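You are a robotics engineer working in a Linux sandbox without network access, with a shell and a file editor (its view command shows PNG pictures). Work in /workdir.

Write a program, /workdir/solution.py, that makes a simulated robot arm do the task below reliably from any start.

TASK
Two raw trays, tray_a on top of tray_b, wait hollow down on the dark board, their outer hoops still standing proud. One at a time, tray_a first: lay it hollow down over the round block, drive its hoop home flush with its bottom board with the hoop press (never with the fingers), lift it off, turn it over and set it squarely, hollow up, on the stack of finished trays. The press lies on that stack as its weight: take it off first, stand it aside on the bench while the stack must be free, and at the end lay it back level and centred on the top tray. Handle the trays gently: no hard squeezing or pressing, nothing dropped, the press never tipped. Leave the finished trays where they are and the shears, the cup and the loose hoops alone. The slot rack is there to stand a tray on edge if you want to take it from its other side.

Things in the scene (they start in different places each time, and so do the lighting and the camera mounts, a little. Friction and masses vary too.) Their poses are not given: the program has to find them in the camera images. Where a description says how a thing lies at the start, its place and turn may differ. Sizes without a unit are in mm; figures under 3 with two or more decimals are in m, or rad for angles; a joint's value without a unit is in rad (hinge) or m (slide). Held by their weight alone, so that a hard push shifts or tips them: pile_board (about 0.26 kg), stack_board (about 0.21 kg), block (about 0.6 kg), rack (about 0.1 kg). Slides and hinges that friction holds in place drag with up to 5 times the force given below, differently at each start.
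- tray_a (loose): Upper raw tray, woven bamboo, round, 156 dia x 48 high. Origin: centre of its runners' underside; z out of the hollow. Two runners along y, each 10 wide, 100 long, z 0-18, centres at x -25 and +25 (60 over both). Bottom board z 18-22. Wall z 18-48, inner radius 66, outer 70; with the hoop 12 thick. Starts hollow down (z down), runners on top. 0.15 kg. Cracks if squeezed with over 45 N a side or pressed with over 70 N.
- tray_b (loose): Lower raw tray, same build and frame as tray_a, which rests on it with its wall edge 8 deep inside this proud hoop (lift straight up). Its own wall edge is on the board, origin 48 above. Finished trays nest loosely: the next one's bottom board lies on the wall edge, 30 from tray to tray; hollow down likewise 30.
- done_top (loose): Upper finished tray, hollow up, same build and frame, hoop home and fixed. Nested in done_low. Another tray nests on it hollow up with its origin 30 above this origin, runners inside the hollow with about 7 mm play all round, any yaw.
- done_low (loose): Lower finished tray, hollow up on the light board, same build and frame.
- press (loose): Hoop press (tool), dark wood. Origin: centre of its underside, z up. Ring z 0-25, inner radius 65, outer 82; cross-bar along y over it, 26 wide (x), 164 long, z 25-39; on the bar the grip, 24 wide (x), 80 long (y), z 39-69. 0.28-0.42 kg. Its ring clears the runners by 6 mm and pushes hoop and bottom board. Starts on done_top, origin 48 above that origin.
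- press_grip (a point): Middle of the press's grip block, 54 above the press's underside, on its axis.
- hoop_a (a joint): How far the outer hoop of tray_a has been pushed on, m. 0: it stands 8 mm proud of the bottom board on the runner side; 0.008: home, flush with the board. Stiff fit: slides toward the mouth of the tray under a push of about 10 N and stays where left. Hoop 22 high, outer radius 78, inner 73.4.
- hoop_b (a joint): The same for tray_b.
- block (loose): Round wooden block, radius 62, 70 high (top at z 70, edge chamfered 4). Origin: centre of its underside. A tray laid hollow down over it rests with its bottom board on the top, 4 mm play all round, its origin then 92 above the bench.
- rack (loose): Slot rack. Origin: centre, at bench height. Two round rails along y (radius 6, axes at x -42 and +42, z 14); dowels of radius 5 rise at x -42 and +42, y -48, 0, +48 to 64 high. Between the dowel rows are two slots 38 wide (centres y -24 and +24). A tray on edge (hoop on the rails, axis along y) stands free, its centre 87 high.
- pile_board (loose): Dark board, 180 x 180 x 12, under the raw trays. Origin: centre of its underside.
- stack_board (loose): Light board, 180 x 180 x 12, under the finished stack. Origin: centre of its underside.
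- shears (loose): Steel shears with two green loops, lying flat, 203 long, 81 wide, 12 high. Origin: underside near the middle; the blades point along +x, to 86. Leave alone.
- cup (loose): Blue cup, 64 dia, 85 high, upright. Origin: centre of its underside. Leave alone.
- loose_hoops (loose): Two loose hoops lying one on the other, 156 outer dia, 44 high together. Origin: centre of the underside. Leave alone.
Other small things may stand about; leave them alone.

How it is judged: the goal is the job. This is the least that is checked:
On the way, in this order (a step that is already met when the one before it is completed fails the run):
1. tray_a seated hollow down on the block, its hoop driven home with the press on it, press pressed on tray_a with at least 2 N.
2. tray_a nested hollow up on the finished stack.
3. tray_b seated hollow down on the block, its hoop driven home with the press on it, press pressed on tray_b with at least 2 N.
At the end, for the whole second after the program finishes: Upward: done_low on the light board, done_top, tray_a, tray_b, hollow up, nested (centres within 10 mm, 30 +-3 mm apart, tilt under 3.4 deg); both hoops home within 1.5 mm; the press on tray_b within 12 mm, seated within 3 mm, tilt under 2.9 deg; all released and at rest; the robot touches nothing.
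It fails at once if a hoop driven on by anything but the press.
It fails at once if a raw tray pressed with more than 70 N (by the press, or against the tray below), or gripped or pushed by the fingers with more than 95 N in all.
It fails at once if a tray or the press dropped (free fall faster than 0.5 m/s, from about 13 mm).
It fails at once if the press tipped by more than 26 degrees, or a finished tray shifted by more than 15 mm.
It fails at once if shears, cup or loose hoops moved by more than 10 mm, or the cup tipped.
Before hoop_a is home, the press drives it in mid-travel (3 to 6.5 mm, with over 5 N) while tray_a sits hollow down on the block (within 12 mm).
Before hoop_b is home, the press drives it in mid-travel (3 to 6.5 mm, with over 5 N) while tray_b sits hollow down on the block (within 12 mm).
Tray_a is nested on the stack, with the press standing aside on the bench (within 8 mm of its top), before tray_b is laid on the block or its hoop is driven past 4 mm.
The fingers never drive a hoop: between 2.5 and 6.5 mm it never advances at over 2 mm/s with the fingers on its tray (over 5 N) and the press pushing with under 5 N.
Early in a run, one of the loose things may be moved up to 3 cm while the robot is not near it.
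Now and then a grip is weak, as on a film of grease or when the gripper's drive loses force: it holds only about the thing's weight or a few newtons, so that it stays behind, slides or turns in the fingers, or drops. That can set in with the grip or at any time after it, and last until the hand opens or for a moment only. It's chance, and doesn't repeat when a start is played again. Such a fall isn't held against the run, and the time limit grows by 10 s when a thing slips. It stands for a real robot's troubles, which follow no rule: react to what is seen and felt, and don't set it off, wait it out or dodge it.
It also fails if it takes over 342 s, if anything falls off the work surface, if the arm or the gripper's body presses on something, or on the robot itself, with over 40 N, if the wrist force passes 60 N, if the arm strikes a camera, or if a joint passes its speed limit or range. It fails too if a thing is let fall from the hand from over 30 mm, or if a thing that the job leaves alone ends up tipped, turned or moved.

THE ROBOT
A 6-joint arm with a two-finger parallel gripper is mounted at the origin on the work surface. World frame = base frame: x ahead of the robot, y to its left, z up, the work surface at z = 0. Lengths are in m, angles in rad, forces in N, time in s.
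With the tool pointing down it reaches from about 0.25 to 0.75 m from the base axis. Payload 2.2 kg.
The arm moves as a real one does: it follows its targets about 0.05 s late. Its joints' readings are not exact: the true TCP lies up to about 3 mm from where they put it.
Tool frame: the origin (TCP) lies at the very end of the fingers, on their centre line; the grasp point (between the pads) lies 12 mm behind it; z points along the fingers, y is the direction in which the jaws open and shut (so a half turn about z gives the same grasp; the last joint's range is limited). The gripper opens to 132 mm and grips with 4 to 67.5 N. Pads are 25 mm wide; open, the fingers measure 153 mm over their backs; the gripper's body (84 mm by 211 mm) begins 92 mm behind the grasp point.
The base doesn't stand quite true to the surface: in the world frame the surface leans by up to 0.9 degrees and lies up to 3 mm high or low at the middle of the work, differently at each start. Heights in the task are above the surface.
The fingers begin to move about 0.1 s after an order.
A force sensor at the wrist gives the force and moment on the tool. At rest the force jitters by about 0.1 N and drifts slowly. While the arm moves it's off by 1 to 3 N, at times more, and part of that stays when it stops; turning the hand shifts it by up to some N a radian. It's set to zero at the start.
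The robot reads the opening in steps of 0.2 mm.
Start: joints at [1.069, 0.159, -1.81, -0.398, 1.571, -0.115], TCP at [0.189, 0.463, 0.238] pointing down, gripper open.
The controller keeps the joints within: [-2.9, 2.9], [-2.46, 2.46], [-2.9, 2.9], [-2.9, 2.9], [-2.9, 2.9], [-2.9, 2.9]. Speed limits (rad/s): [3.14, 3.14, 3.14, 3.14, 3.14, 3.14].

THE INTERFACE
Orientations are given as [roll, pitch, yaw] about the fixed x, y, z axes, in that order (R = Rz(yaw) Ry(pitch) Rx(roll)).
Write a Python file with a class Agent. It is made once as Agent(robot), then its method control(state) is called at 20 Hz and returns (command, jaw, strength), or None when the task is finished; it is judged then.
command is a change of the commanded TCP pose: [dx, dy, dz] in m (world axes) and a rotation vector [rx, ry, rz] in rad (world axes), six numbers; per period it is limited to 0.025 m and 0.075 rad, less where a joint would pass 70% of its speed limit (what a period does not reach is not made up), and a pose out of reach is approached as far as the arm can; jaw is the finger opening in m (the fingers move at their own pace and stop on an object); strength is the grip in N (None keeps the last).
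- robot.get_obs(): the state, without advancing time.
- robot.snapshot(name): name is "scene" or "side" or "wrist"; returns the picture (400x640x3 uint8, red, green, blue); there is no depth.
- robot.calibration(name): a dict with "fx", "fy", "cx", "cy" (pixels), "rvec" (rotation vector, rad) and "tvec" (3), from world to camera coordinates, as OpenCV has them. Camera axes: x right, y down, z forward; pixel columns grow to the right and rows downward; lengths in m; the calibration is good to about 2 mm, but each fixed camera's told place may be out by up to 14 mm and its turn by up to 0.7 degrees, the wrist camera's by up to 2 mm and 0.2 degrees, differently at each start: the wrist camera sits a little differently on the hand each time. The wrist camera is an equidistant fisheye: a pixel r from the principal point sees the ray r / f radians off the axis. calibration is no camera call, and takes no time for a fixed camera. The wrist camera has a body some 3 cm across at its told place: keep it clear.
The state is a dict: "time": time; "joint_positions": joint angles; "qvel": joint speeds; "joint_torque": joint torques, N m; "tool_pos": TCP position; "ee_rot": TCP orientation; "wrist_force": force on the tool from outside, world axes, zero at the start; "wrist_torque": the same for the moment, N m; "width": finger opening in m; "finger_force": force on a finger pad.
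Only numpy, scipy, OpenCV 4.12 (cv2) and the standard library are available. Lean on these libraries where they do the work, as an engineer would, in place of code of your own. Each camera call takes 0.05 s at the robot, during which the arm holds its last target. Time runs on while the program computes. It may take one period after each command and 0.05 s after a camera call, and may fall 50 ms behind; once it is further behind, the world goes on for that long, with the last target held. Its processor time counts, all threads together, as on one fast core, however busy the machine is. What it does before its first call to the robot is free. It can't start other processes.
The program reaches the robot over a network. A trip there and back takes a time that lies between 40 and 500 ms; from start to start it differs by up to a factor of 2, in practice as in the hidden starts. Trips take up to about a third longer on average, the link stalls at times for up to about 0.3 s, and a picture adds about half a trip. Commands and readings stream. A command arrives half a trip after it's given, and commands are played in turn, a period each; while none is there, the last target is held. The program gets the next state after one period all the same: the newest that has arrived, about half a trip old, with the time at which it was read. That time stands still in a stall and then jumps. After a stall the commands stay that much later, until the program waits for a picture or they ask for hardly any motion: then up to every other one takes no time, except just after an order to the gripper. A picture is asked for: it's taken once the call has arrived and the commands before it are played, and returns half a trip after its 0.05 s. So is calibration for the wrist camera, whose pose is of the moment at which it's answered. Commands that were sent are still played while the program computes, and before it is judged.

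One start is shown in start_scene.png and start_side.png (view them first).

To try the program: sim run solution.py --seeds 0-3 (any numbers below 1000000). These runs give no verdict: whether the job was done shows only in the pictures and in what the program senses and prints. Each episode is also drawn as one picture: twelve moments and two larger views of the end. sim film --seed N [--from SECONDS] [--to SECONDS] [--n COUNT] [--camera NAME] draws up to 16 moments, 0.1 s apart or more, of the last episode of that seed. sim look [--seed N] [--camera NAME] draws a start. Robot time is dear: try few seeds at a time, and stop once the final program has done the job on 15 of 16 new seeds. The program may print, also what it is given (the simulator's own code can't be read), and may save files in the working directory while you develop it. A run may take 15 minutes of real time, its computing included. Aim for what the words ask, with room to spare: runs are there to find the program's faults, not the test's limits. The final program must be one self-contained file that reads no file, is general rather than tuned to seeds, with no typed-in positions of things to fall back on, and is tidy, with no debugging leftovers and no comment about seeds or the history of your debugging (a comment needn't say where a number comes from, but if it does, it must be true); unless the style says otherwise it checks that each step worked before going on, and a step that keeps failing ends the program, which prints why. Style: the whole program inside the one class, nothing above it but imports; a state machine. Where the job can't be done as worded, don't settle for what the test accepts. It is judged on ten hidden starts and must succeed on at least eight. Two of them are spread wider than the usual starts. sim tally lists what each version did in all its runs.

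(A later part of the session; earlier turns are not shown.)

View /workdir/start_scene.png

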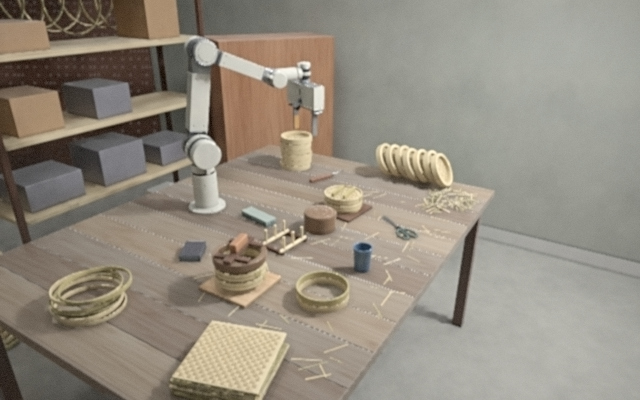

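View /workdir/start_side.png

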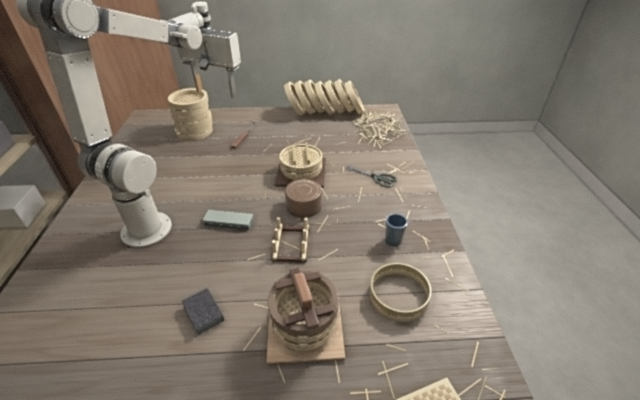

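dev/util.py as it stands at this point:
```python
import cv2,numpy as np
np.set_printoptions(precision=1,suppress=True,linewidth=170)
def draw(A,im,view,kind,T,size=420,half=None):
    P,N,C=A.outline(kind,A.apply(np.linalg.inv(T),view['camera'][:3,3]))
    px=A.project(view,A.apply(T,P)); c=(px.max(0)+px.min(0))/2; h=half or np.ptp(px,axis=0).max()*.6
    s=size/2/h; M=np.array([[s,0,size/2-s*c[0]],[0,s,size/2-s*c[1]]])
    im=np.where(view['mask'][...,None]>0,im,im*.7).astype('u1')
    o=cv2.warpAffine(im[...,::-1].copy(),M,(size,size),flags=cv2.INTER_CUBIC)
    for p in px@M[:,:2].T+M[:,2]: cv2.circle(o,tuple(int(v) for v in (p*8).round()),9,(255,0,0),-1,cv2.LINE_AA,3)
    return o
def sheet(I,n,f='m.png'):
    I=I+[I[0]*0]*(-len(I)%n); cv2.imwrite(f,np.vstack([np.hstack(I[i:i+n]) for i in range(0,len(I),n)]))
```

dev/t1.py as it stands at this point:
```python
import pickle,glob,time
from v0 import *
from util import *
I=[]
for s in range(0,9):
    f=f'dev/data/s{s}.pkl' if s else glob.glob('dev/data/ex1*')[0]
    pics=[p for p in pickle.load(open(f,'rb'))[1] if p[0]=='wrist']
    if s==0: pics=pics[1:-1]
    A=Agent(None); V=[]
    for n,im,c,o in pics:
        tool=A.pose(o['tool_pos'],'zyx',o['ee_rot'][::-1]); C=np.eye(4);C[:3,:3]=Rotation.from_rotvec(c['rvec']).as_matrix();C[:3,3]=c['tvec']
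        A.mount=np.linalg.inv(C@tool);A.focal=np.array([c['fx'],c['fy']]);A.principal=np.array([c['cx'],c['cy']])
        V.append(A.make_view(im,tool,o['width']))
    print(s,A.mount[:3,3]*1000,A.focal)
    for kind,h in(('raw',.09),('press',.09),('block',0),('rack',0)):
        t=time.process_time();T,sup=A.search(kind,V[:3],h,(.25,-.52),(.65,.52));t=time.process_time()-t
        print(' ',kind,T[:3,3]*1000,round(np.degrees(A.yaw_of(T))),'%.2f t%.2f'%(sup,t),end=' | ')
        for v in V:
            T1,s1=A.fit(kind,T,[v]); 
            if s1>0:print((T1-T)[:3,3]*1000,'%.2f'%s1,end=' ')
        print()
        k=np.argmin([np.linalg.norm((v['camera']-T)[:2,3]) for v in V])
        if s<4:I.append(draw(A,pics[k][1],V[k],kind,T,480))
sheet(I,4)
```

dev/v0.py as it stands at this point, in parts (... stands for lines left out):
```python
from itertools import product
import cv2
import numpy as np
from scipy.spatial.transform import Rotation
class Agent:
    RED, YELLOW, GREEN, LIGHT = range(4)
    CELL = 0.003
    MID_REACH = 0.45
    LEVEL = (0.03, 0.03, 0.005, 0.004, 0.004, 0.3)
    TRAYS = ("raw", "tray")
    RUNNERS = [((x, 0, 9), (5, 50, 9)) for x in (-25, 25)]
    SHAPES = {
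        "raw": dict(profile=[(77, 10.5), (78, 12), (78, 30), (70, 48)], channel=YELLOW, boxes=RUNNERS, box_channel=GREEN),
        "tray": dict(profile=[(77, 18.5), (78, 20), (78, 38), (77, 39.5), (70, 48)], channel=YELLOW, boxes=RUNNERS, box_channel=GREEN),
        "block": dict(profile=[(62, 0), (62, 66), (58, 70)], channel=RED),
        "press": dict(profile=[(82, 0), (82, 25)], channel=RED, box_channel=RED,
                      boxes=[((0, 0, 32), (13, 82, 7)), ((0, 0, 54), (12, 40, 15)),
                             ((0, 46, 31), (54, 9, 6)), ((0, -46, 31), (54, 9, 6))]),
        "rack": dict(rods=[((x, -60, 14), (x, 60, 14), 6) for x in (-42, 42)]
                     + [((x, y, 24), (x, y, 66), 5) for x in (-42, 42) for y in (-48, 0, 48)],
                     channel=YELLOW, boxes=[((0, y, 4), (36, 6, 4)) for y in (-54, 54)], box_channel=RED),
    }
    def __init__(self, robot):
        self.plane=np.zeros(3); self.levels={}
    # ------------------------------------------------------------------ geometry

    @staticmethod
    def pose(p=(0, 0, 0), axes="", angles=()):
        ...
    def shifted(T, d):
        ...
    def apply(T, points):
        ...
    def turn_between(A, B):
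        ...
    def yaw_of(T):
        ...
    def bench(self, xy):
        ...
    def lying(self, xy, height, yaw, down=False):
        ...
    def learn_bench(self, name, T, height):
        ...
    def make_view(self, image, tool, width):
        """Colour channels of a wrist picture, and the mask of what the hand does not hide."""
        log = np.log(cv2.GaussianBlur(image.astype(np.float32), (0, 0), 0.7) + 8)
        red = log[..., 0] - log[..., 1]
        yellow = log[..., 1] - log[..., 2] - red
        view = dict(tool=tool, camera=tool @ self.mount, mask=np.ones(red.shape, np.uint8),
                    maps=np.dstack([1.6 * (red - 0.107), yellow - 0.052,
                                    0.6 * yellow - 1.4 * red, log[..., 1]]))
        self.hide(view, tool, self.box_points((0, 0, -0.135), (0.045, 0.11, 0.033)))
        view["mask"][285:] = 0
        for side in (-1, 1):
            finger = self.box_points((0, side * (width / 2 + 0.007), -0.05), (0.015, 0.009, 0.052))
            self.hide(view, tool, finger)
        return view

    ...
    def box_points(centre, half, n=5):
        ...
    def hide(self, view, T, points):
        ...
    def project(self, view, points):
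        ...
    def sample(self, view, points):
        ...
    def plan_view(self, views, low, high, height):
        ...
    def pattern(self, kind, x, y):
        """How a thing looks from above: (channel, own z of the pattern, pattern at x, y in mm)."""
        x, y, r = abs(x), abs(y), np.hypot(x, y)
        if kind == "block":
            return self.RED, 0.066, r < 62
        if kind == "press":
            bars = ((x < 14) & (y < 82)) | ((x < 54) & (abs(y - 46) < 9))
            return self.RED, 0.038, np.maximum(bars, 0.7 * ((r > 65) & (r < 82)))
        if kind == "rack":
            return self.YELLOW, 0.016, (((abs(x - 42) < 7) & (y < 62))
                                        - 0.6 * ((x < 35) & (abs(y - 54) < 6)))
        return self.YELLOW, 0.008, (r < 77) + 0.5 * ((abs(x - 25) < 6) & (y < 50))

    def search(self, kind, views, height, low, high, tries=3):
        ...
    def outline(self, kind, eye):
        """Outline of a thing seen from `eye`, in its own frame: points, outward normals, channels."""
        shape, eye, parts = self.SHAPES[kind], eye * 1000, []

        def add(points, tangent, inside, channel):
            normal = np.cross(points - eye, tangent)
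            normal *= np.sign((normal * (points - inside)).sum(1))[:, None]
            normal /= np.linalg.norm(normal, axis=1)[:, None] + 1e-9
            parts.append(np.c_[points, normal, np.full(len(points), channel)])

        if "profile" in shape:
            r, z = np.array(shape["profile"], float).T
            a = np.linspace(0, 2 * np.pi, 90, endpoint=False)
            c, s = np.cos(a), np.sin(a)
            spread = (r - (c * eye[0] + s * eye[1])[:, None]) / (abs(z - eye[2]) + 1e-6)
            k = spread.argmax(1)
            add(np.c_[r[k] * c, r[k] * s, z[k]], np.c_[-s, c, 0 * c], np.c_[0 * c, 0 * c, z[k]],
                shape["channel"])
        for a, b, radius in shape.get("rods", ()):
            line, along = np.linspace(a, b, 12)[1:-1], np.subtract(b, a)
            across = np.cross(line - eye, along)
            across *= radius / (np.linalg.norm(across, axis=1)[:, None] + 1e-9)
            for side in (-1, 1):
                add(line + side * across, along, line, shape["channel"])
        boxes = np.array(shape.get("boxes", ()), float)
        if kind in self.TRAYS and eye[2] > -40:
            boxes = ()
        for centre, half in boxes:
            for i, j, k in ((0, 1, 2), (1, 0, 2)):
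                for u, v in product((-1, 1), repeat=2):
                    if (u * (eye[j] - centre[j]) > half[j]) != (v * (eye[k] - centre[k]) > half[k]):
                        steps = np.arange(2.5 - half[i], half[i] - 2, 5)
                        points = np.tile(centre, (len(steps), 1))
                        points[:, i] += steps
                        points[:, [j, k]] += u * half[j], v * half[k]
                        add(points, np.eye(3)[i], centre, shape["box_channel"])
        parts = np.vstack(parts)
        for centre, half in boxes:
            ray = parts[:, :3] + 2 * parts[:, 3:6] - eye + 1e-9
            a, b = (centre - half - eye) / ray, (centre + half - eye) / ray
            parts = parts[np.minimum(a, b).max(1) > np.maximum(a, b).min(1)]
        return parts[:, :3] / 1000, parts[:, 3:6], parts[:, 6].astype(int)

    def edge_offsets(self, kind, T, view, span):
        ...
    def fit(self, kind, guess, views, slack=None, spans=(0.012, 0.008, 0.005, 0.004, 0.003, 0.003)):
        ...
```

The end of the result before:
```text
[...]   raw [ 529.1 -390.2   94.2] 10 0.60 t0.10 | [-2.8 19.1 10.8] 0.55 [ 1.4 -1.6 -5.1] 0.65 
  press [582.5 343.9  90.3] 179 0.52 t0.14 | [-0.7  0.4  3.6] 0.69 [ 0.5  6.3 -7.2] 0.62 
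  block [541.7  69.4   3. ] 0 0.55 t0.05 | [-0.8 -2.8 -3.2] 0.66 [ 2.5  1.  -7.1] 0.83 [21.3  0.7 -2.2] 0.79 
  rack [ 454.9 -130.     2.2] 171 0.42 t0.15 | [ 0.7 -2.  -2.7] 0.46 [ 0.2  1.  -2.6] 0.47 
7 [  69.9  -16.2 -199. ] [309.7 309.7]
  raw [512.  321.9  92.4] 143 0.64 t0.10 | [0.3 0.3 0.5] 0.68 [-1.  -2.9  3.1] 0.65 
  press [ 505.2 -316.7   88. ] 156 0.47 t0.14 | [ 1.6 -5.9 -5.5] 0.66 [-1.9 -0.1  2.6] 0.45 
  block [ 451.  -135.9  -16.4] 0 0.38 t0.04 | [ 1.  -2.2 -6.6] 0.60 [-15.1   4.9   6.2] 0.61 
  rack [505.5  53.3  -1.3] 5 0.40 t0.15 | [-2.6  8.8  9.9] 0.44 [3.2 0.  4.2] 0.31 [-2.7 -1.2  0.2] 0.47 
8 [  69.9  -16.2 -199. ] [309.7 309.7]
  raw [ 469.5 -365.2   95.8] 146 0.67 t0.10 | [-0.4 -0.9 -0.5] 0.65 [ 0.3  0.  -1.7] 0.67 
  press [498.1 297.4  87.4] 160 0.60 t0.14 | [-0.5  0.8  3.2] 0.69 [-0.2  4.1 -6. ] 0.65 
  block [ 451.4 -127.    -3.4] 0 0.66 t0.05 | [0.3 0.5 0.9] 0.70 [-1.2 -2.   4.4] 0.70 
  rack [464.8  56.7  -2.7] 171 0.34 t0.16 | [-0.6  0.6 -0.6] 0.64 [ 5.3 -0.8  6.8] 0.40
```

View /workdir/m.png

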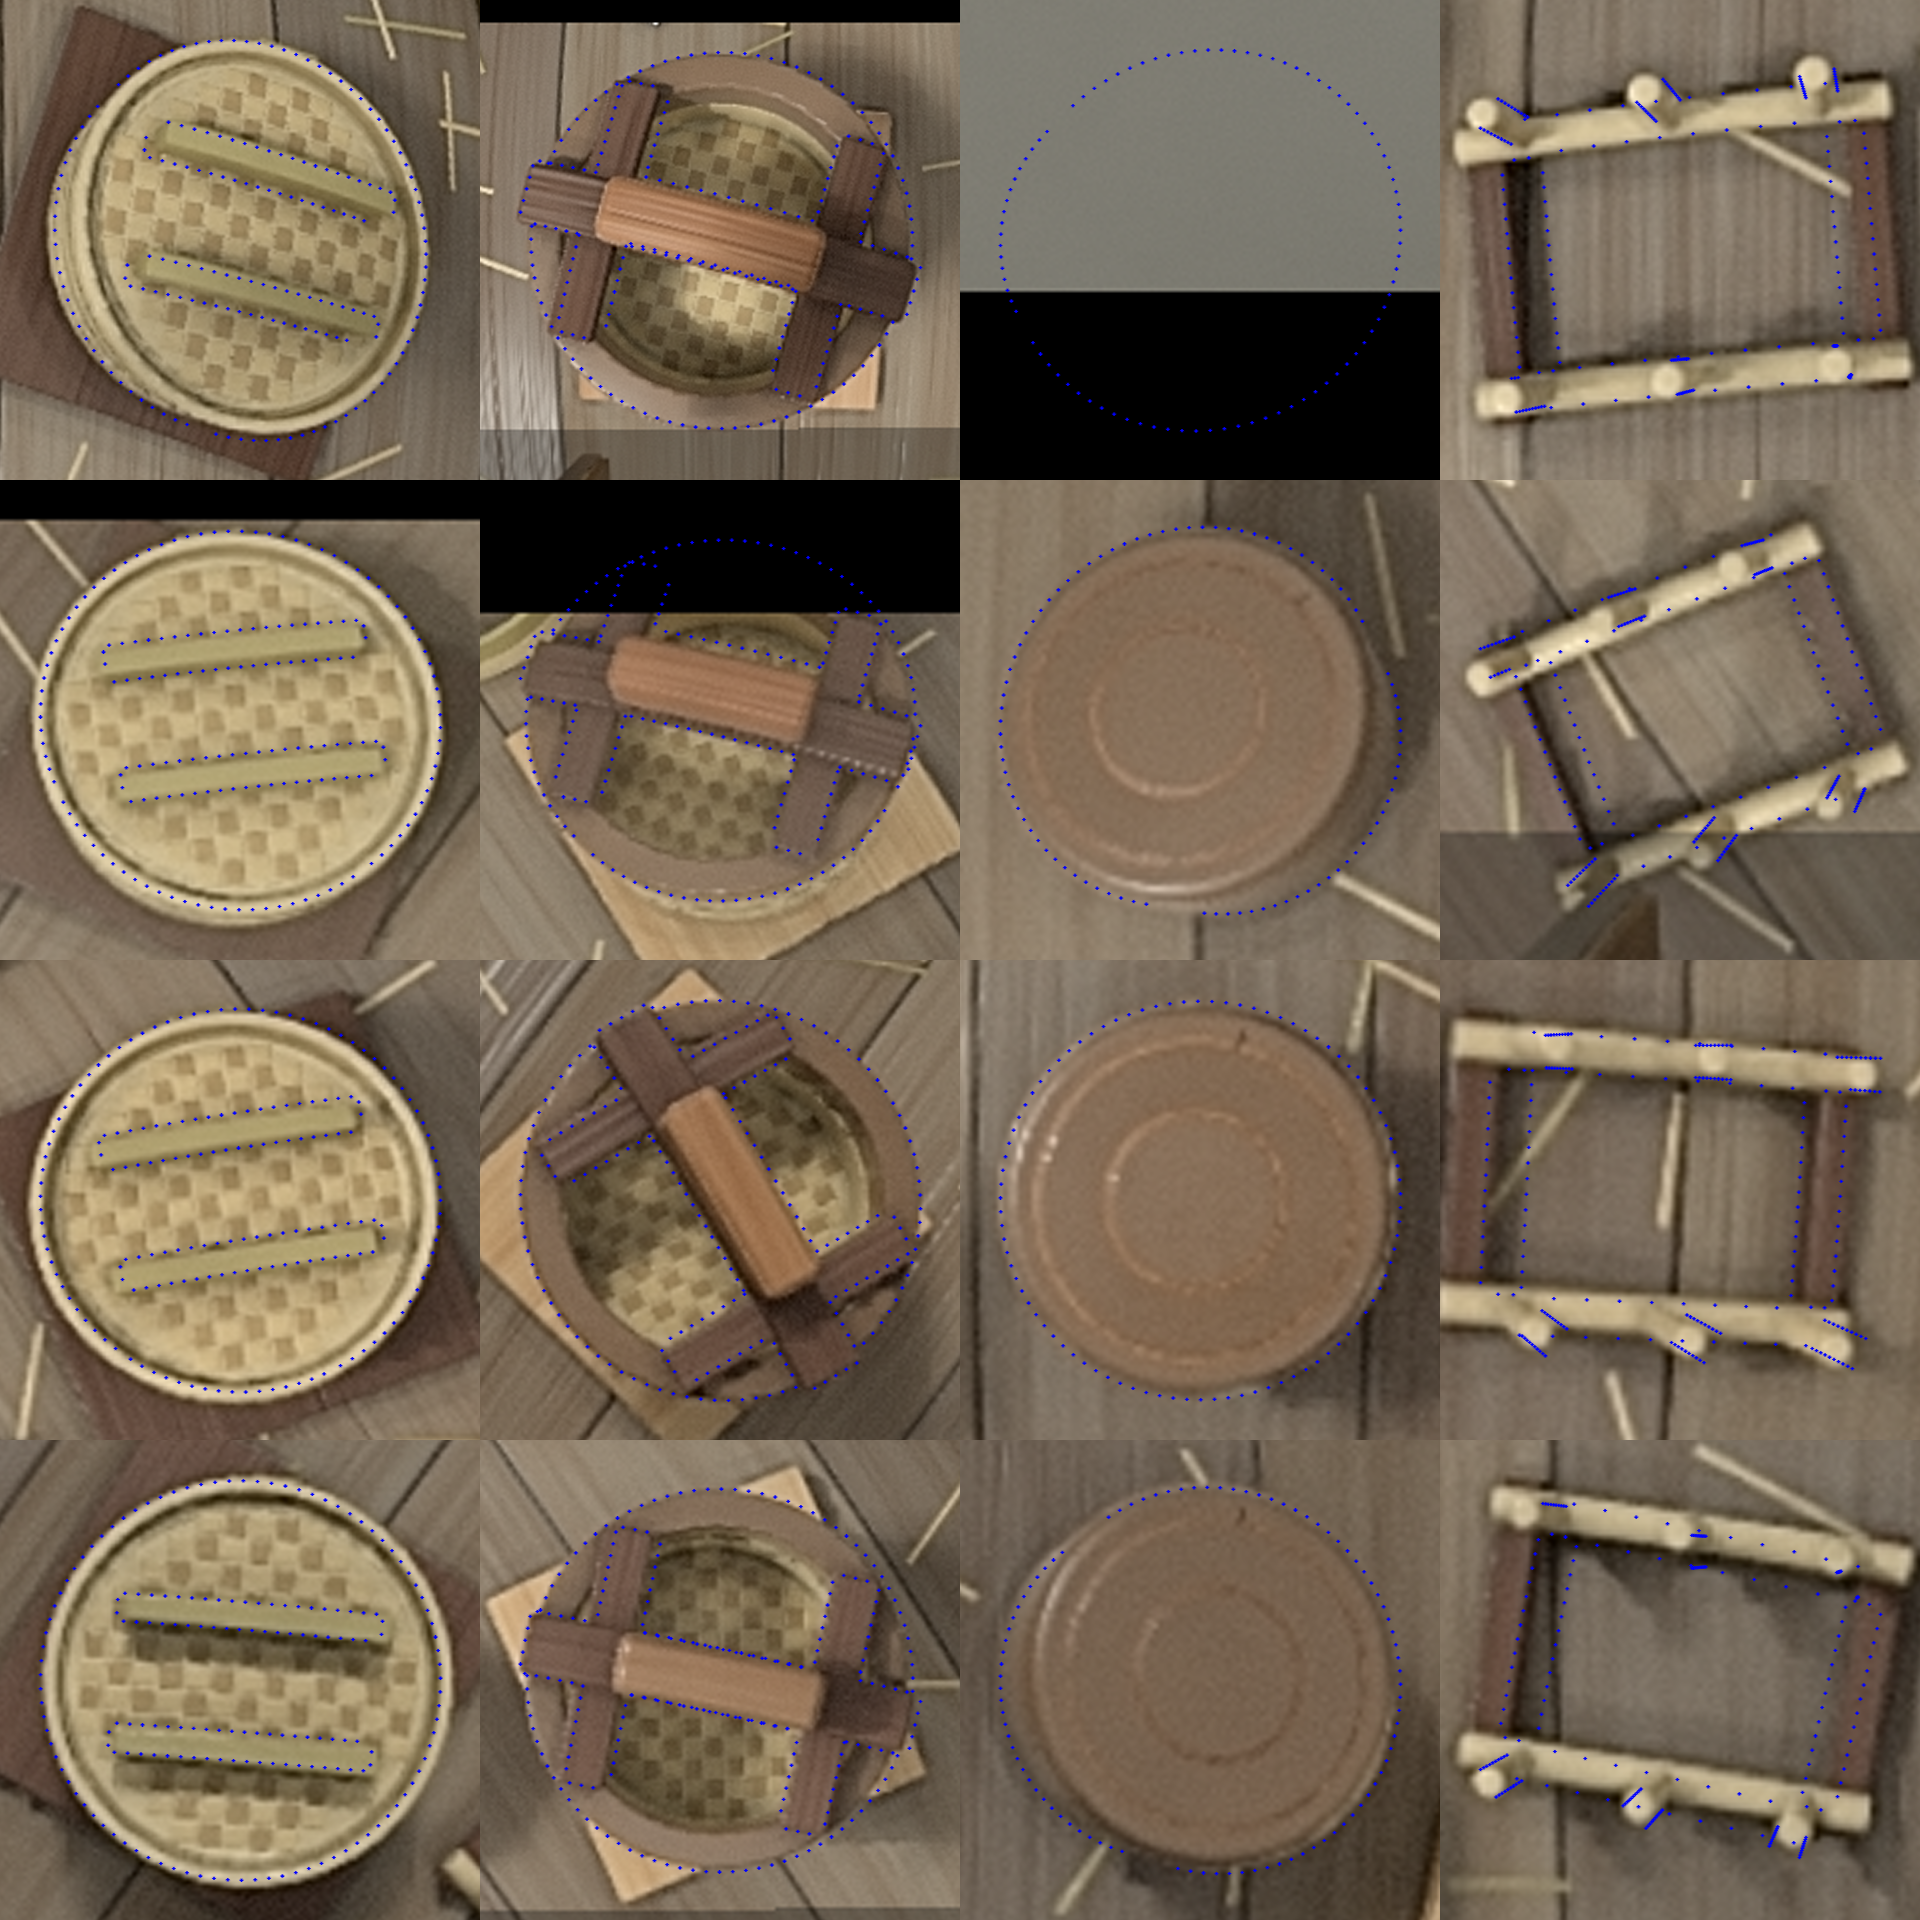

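```bash
cd /workdir; cat > dev/t2.py <<'E'
import pickle,glob,time
from v0 import *
from util import *
I=[]
def load(s):
    f=f'dev/data/s{s}.pkl' if s else glob.glob('dev/data/ex1*')[0]
    pics=[p for p in pickle.load(open(f,'rb'))[1] if p[0]=='wrist']
    if s==0: pics=pics[1:-1]
    A=Agent(None); V=[]
    for n,im,c,o in pics:
        tool=A.pose(o['tool_pos'],'zyx',o['ee_rot'][::-1]); C=np.eye(4);C[:3,:3]=Rotation.from_rotvec(c['rvec']).as_matrix();C[:3,3]=c['tvec']
        A.mount=np.linalg.inv(C@tool);A.focal=np.array([c['fx'],c['fy']]);A.principal=np.array([c['cx'],c['cy']])
        V.append(A.make_view(im,tool,o['width']));V[-1]['im']=im
    return A,V
if __name__=='__main__':
  A,V=load(0)
  for kind,h,k,z in(('rack',0,1,14),('rack',0,1,62),('block',0,3,70),('press',.09,8,37),('raw',.09,3,10),('block',0,4,70)):
    T,_=A.search(kind,V[:3],h,(.25,-.52),(.65,.52));T,_=A.fit(kind,T,[V[k]])
    if kind=='rack':T[2,3]=.002
    print(T[:3,3]*1000)
    t=np.arange(-300,300)*.0003;x,y=np.meshgrid(t,t)
    o=cv2.remap(V[k]['im'][...,::-1].copy(),A.project(V[k],A.apply(T,np.dstack([x,y,x*0+z/1000]))),None,cv2.INTER_CUBIC)
    for i in range(-8,9):
        for j in range(-8,9): cv2.circle(o,(round(300+i*100/3),round(300+j*100/3)),1+(i==0 or j==0),(255,0,0),-1)
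    I.append(o)
  sheet(I,3)
E
python3 dev/t2.py
```

View /workdir/m.png

```text
[462.6  76.5   2. ]
[462.6  76.5   2. ]
[ 480.2 -106.5    0.4]
[505.9 311.4  95.4]
[ 533.7 -372.4   92.2]
[ 487.2 -111.2  -13.4]
```

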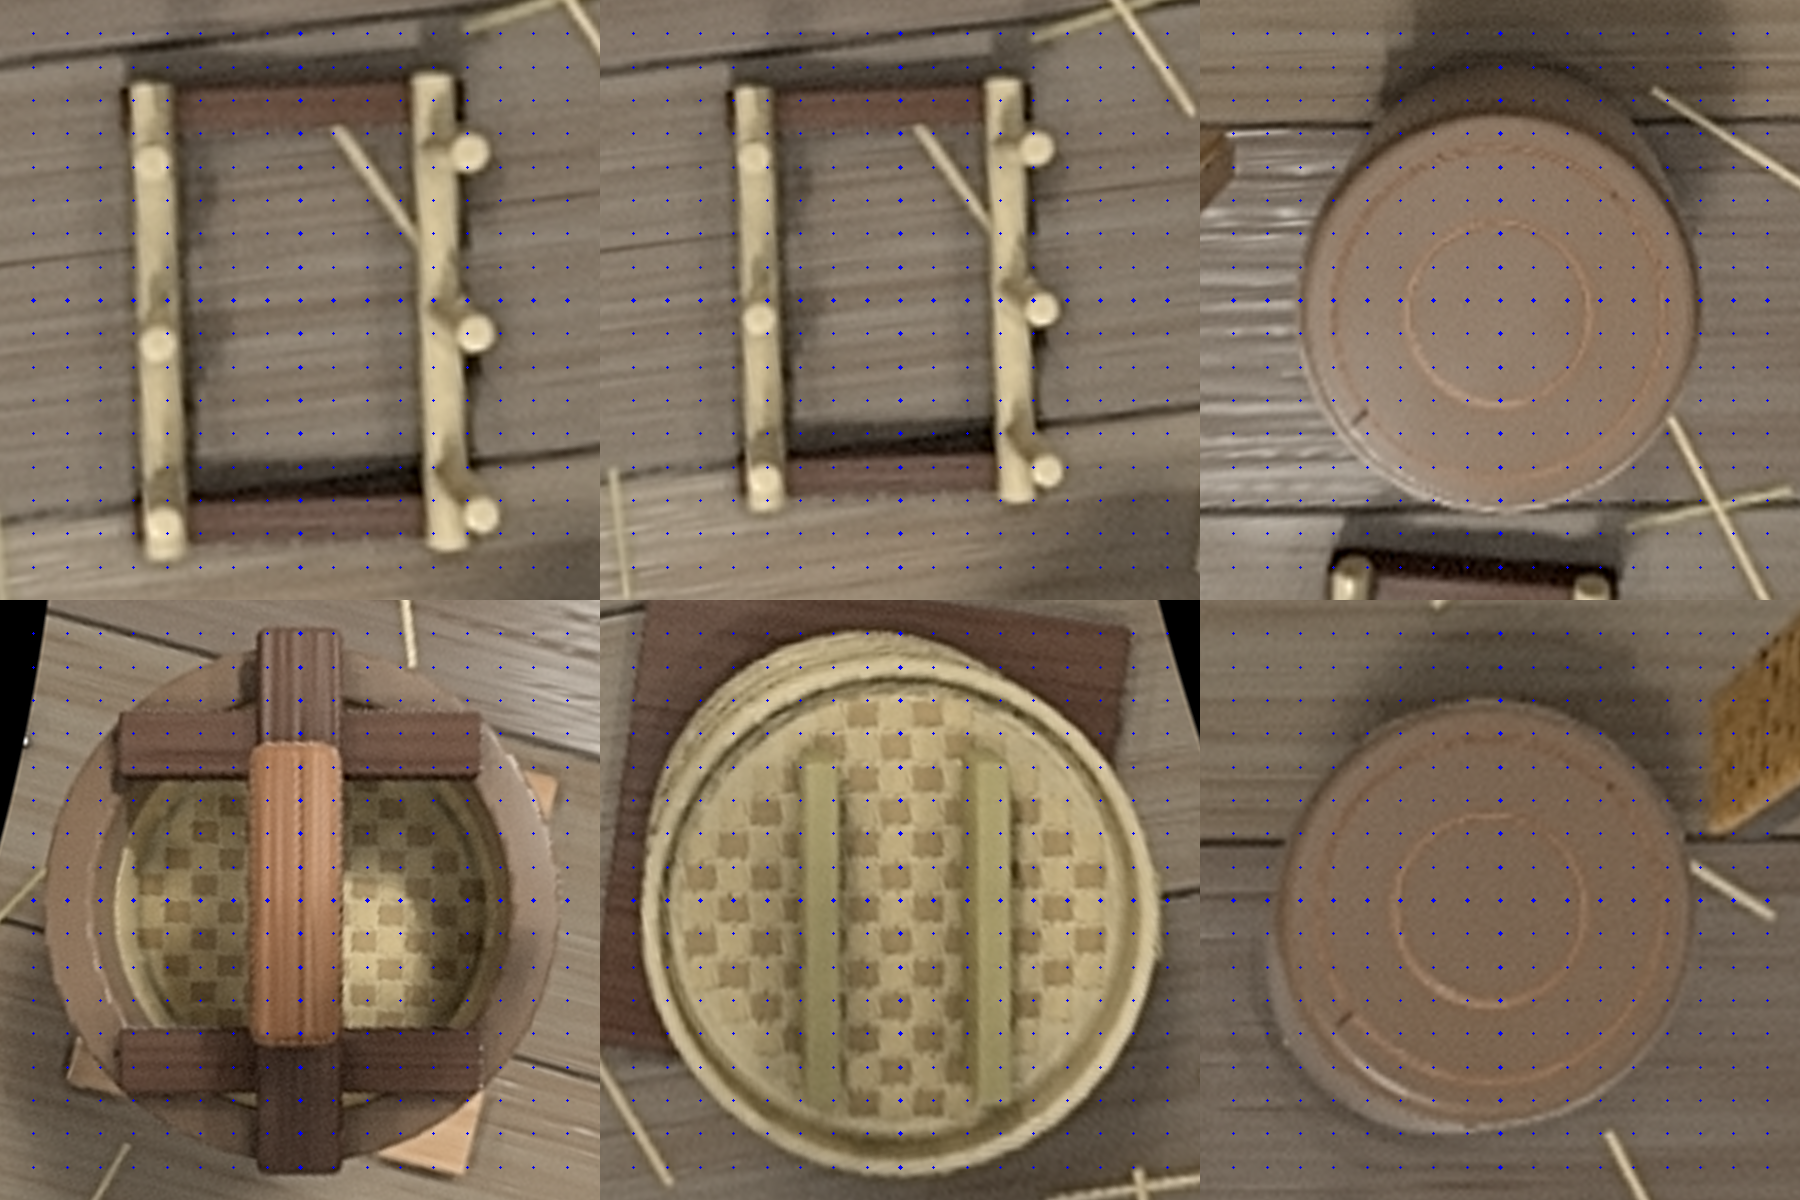

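```bash
cd /workdir; python3 - <<'E'
s=open('dev/vision.txt').read()
i=s.index('        log = np.log(cv2.Gauss');j=s.index('        for side in (-1, 1):\n            finger')
s=s[:i]+'''        r, g, b = cv2.split(cv2.GaussianBlur(image.astype(np.float32), (0, 0), 0.7) + 8)
        level = cv2.blur(g, (25, 25))
        red = (r - 1.113 * g) / level
        yellow = (g - 1.172 * b) / level - 0.9 * red
        light = np.sqrt(g / 30)
        view = dict(tool=tool, camera=tool @ self.mount, mask=np.ones(red.shape, np.uint8),
                    maps=np.dstack([1.5 * red, yellow, 0.6 * yellow - 1.3 * red, light,
                                    0.5 * yellow + 0.2 * light]))
        view["mask"][self.HAND_ROW:] = 0
'''+s[j:]
s=s.replace('''            line, along = np.linspace(a, b, 12)[1:-1]''','''            line, along = np.linspace(a, b, 22)[1:-1]''')
s=s.replace('''        for a, b, radius in shape.get("rods"''','''        for centre, radius, facing, channel in shape.get("rings", ()):
            if facing * (eye[2] - centre[2]) > 0.4 * np.linalg.norm(eye):
                a = np.linspace(0, 2 * np.pi, 12 + int(abs(radius) * 0.7), endpoint=False)
                spoke = np.c_[np.cos(a), np.sin(a), 0 * a]
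                points = centre + radius * spoke
                add(points, np.cross(spoke, (0, 0, 1)), points - spoke, channel)
        for a, b, radius in shape.get("rods"''')
s=s.replace("(y < 62))","(y < 70))").replace("abs(y - 54) < 6","abs(y - 62) < 6").replace("abs(y - 46) < 9","abs(y - 47.5) < 9")
open('dev/vision.txt','w').write(s)
s=open('dev/head0.txt').read()
i=s.index('    SHAPES');j=s.index('    def __init__')
s=s[:i]+'''    HAND_ROW = 280
    SHAPES = {
        "raw": dict(profile=[(77, 10.5), (78, 12), (78, 30), (70, 48)], channel=YELLOW,
                    rings=[((0, 0, 11), -73.4, -1, BAMBOO)], boxes=RUNNERS, box_channel=GREEN),
        "pile": dict(profile=[(77, 10.5), (78, 12), (78, 60), (70, 78)], channel=YELLOW,
                     rings=[((0, 0, 11), -73.4, -1, BAMBOO)], boxes=RUNNERS, box_channel=GREEN),
        "tray": dict(profile=[(77, 18.5), (78, 20), (78, 38), (77, 39.5), (70, 48)], channel=YELLOW,
                     boxes=RUNNERS, box_channel=GREEN),
        "block": dict(profile=[(62, 0), (62, 66), (58, 70)], channel=RED,
                      rings=[((0, 0, 70), 29, 1, RED), ((0, 0, 70), -26, 1, RED)]),
        "press": dict(profile=[(82, 0), (82, 25)], channel=RED, box_channel=RED,
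                      boxes=[((0, 0, 32), (13, 82, 7)), ((0, 0, 54), (12, 40, 15)),
                             ((0, 47.5, 31), (54, 9, 6)), ((0, -47.5, 31), (54, 9, 6))]),
        "rack": dict(rods=[((x, -70, 14), (x, 70, 14), 6) for x in (-42, 42)], channel=BAMBOO,
                     rings=[((x, y, 64), 5, 1, 4) for x in (-42, 42) for y in (-48, 0, 48)],
                     boxes=[((0, y, 4), (36, 6, 4)) for y in (-62, 62)], box_channel=RED),
    }
'''+s[j:]
s=s.replace("LIGHT = range(4)","LIGHT, BAMBOO = range(5)").replace('("raw", "tray")','("pile", "raw", "tray")')
open('dev/head0.txt','w').write(s)
s=open('dev/t1.py').read().replace("'raw'","'pile'").replace("if s<4","if 0<s<5")
open('dev/t1.py','w').write(s)
E
cat dev/head0.txt dev/vision.txt > dev/v0.py; rm m.png; python3 dev/t1.py
```

View /workdir/m.png

```text
0 [  69.9  -16.2 -198.9] [309.7 309.7]
  pile [ 531.2 -379.3   93.7] 171 0.60 t0.15 | [-1.5  0.7  2.2] 0.84 [ 0.2 -2.4 -2.6] 0.65 [ 0.6 -0.1 -1.9] 0.75 [ 1.6  1.5 -1.4] 0.80 [5.9 3.6 3.6] 0.61 [-1.1  0.6 -5.6] 0.63 
  press [507.2 309.9  92.9] 164 0.61 t0.16 | [-0.7 -0.8  3.1] 0.63 [ 0.7  3.7 -3.8] 0.72 [ 2.8  3.  -3.4] 0.52 [-0.5  7.  -7. ] 0.63 [-1.   2.8 -1.4] 0.60 [-1.3  1.2  1.8] 0.88 
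  block [ 478.3 -104.8   -8.5] 0 0.39 t0.07 | [-2.2  5.   2.9] 0.56 [ 0.3 -6.9 -4.5] 0.53 [ 1.6 -2.2  5.4] 0.52 [1.2 3.5 5.4] 0.66 [ 4.4 -3.4  1.6] 0.63 [ 5.9 -2.7 10.1] 0.60 [-2.3 -0.8  3.7] 0.59 [-1.2 -4.2  9.4] 0.57 
  rack [461.9  79.7   4.2] 4 0.76 t0.16 | [-0.3  0.   0.6] 0.82 [-0.2  0.6 -0. ] 0.84 [ 1.4  1.5 -2.6] 0.74 [ 1.4  3.5 -1.9] 0.74 [ 2.1  2.2 -2.4] 0.86 [-1.4  1.9 -2.6] 0.76 [4.6 2.9 0.6] 0.77 [-1.8  3.1 -0.8] 0.94 [-0.9  1.1  0.7] 0.78 
1 [  69.9  -16.2 -199. ] [309.7 309.7]
  pile [522.3 373.2  89.5] 43 0.62 t0.14 | [-0.9 -0.1  2.5] 0.76 [ 0.8  0.1 -2. ] 0.54 [ 0.7  2.9 -1.9] 0.46 
  press [ 549.8 -368.9   93.3] 131 0.45 t0.16 | [-2.8 -1.4  0. ] 0.47 [ 0.7 -5.6 -6.6] 0.62 [ 0.9  0.1 -4.4] 0.58 
  block [564.5 127.4  -2.6] 0 0.23 t0.08 | [-21.7   6.5  -3.8] 0.60 [  3.4   3.6 -15.3] 0.41 [ 1.8  4.1 -4.1] 0.45 
  rack [ 422.9 -162.6    4.3] 167 0.69 t0.17 | [ 0.6 -3.3 -1.4] 0.62 [0.1 0.1 0.2] 0.77 [ 0.   0.6 -1.6] 0.66 
2 [  69.9  -16.2 -198.9] [309.7 309.7]
  pile [ 496.6 -357.9   91.6] 155 0.56 t0.13 | [ 0.4 -1.3  1.2] 0.31 [0.7 0.5 0.7] 0.66 [-0.3  0.  -3.4] 0.79 
  press [465.  294.8  89.7] 156 0.57 t0.16 | [ 0.1 -0.4 -0.6] 0.68 [-0.2  3.6 -4.1] 0.61 [-11.4  -7.2  -0.8] 0.26 
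  block [471.6  48.2   1.2] 0 0.42 t0.07 | [-15.6 -12.1  -2.9] 0.39 [ 0.2  0.5 -3.2] 0.51 [-0.3 -0.9  0.9] 0.52 
  rack [ 441.6 -134.4    0.4] -3 0.72 t0.16 | [ 1.1 -3.5 -1.7] 0.60 [ 0.  -0.2 -1.2] 0.79 [-0.2  1.7 -4.5] 0.76 
3 [  69.9  -16.2 -199. ] [309.7 309.7]
  pile [424.2 289.6  85.4] 30 0.64 t0.13 | [-0.7  0.6  4.2] 0.90 [ 0.7 -0.4 -0.4] 0.55 
  press [ 418.8 -310.    85.8] 134 0.64 t0.16 | [-0.7 -5.4 -5.4] 0.68 [-0.1  0.5 -2.9] 0.67 
  block [ 508.1 -114.2   -3.9] 0 0.35 t0.07 | [-20.    7.5   2.4] 0.38 [ 0.6 -4.8 -9.5] 0.54 [ 0.1  0.4 -0.3] 0.51 
  rack [445.   89.1  -2. ] 170 0.74 t0.16 | [-0.3 -0.   0.5] 0.76 [0.3 0.3 1.5] 0.82 [ 0.2  0.8 -1.4] 0.67 
4 [  69.9  -16.2 -199. ] [309.7 309.7]
  pile [ 580.  -349.4   95.7] 173 0.46 t0.13 | [ 2.9 -7.1 -1.4] 0.31 [ 0.6 -0.5 -1.7] 0.61 [-1.1  0.4 -3.3] 0.85 
  press [491.1 372.   86.5] 20 0.56 t0.16 | [-0.  -0.4  1. ] 0.57 [ 0.7  7.2 -8.2] 0.69 [-1.3 -0.8  0.6] 0.66 
  block [510.4 142.2  -7.2] 0 0.27 t0.07 | [-14.8   1.5   0.9] 0.56 [  1.3   1.5 -13.7] 0.41 [ 1.3  5.  -5.2] 0.36 
  rack [548.3 -55.9   3. ] 12 0.67 t0.17 | [ 0.2 -0.1  0.7] 0.75 [0.  1.3 0.7] 0.75 [-0.5  1.2 -3.2] 0.77 
5 [  69.9  -16.2 -199. ] [309.7 309.7]
  pile [429.1 355.2  88.3] 13 0.60 t0.15 | [-0.7  0.3  4.6] 0.85 [ 0.8 -0.9 -0.4] 0.65 
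  press [ 529.2 -354.5   84.6] 38 0.62 t0.17 | [ 0.7 -5.5  1. ] 0.20 [ 0.2 -3.  -3.4] 0.78 [ 1.   0.3 -4.8] 0.81 
  block [ 551.6 -113.8   -0.4] 0 0.28 t0.07 | [ 0.6 -1.8 -1.8] 0.43 [  2.8  -7.6 -16.5] 0.43 [-10.2   0.6   4.1] 0.10 
  rack [547.4  57.5  -1.6] 174 0.67 t0.16 | [-0.2 -0.1  0.7] 0.72 [0.2 0.6 2.4] 0.81 [-0.   2.4 -3.8] 0.58 
6 [  69.9  -16.2 -199. ] [309.7 309.7]
  pile [ 529.4 -394.1   97.6] 10 0.61 t0.13 | [ 2.8 -7.1 -1.5] 0.44 [ 0.4 -0.1  0.6] 0.72 [-0.3 -0.  -2.3] 0.79 
  press [581.7 344.1  90. ] -2 0.55 t0.16 | [ 0.6 -0.5  0.6] 0.72 [ 1.2  6.7 -7.8] 0.76 [ 0.6  9.3 -5.5] 0.53 
  block [541.   69.9   3.1] 0 0.34 t0.08 | [ 0.2 -3.8 -4.5] 0.46 [ 0.   2.4 -8.6] 0.43 [24.   1.5 -4.9] 0.47 
  rack [ 452.2 -129.9    6.5] 170 0.70 t0.17 | [ 0.4 -3.8 -2.9] 0.75 [0.5 0.5 0.1] 0.70 [-0.4  0.3 -0.8] 0.74 
7 [  69.9  -16.2 -199. ] [309.7 309.7]
  pile [514.5 325.2  93.5] 144 0.63 t0.13 | [-0.2  0.2  1. ] 0.72 [-0.2 -0.8 -0.4] 0.66 [-2.3 -0.5  2.4] 0.48 
  press [ 505.2 -316.3   88.7] 156 0.48 t0.16 | [-3.3 -4.3 -0.3] 0.26 [ 1.6 -6.4 -6.4] 0.74 [ 0.5  0.5 -4.5] 0.64 
  block [ 452.6 -134.6  -12.9] 0 0.20 t0.07 | [ 1.8 -5.4 -0.1] 0.37 [  0.3  -3.5 -10.8] 0.44 [-14.1   6.   -2.7] 0.38 
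  rack [507.4  56.1   3.3] 2 0.68 t0.16 | [0.1 0.1 0.7] 0.74 [ 0.2  0.5 -0. ] 0.74 [-0.7  1.4 -2.1] 0.68 
8 [  69.9  -16.2 -199. ] [309.7 309.7]
  pile [ 466.6 -368.7   94.8] 147 0.62 t0.14 | [ 0.6 -1.4 -0.9] 0.54 [-0.3 -0.  -1.2] 0.81 
  press [498.2 297.7  86. ] 160 0.67 t0.16 | [-0.   0.1  2.7] 0.75 [-0.5  4.8 -6.3] 0.78 [ 1.5  3.2 -3.4] 0.59 
  block [ 451.1 -127.5   -4.3] 0 0.39 t0.07 | [-15.4 -12.5   0.7] 0.73 [-0.1  0.5  1.3] 0.47 [ 0.1 -0.4 -0.3] 0.43 
  rack [464.3  52.8   1.5] 171 0.71 t0.17 | [-0.5  1.   2.7] 0.74 [-0.   0.3 -0. ] 0.80 [ 0.4  2.  -3.3] 0.69
```

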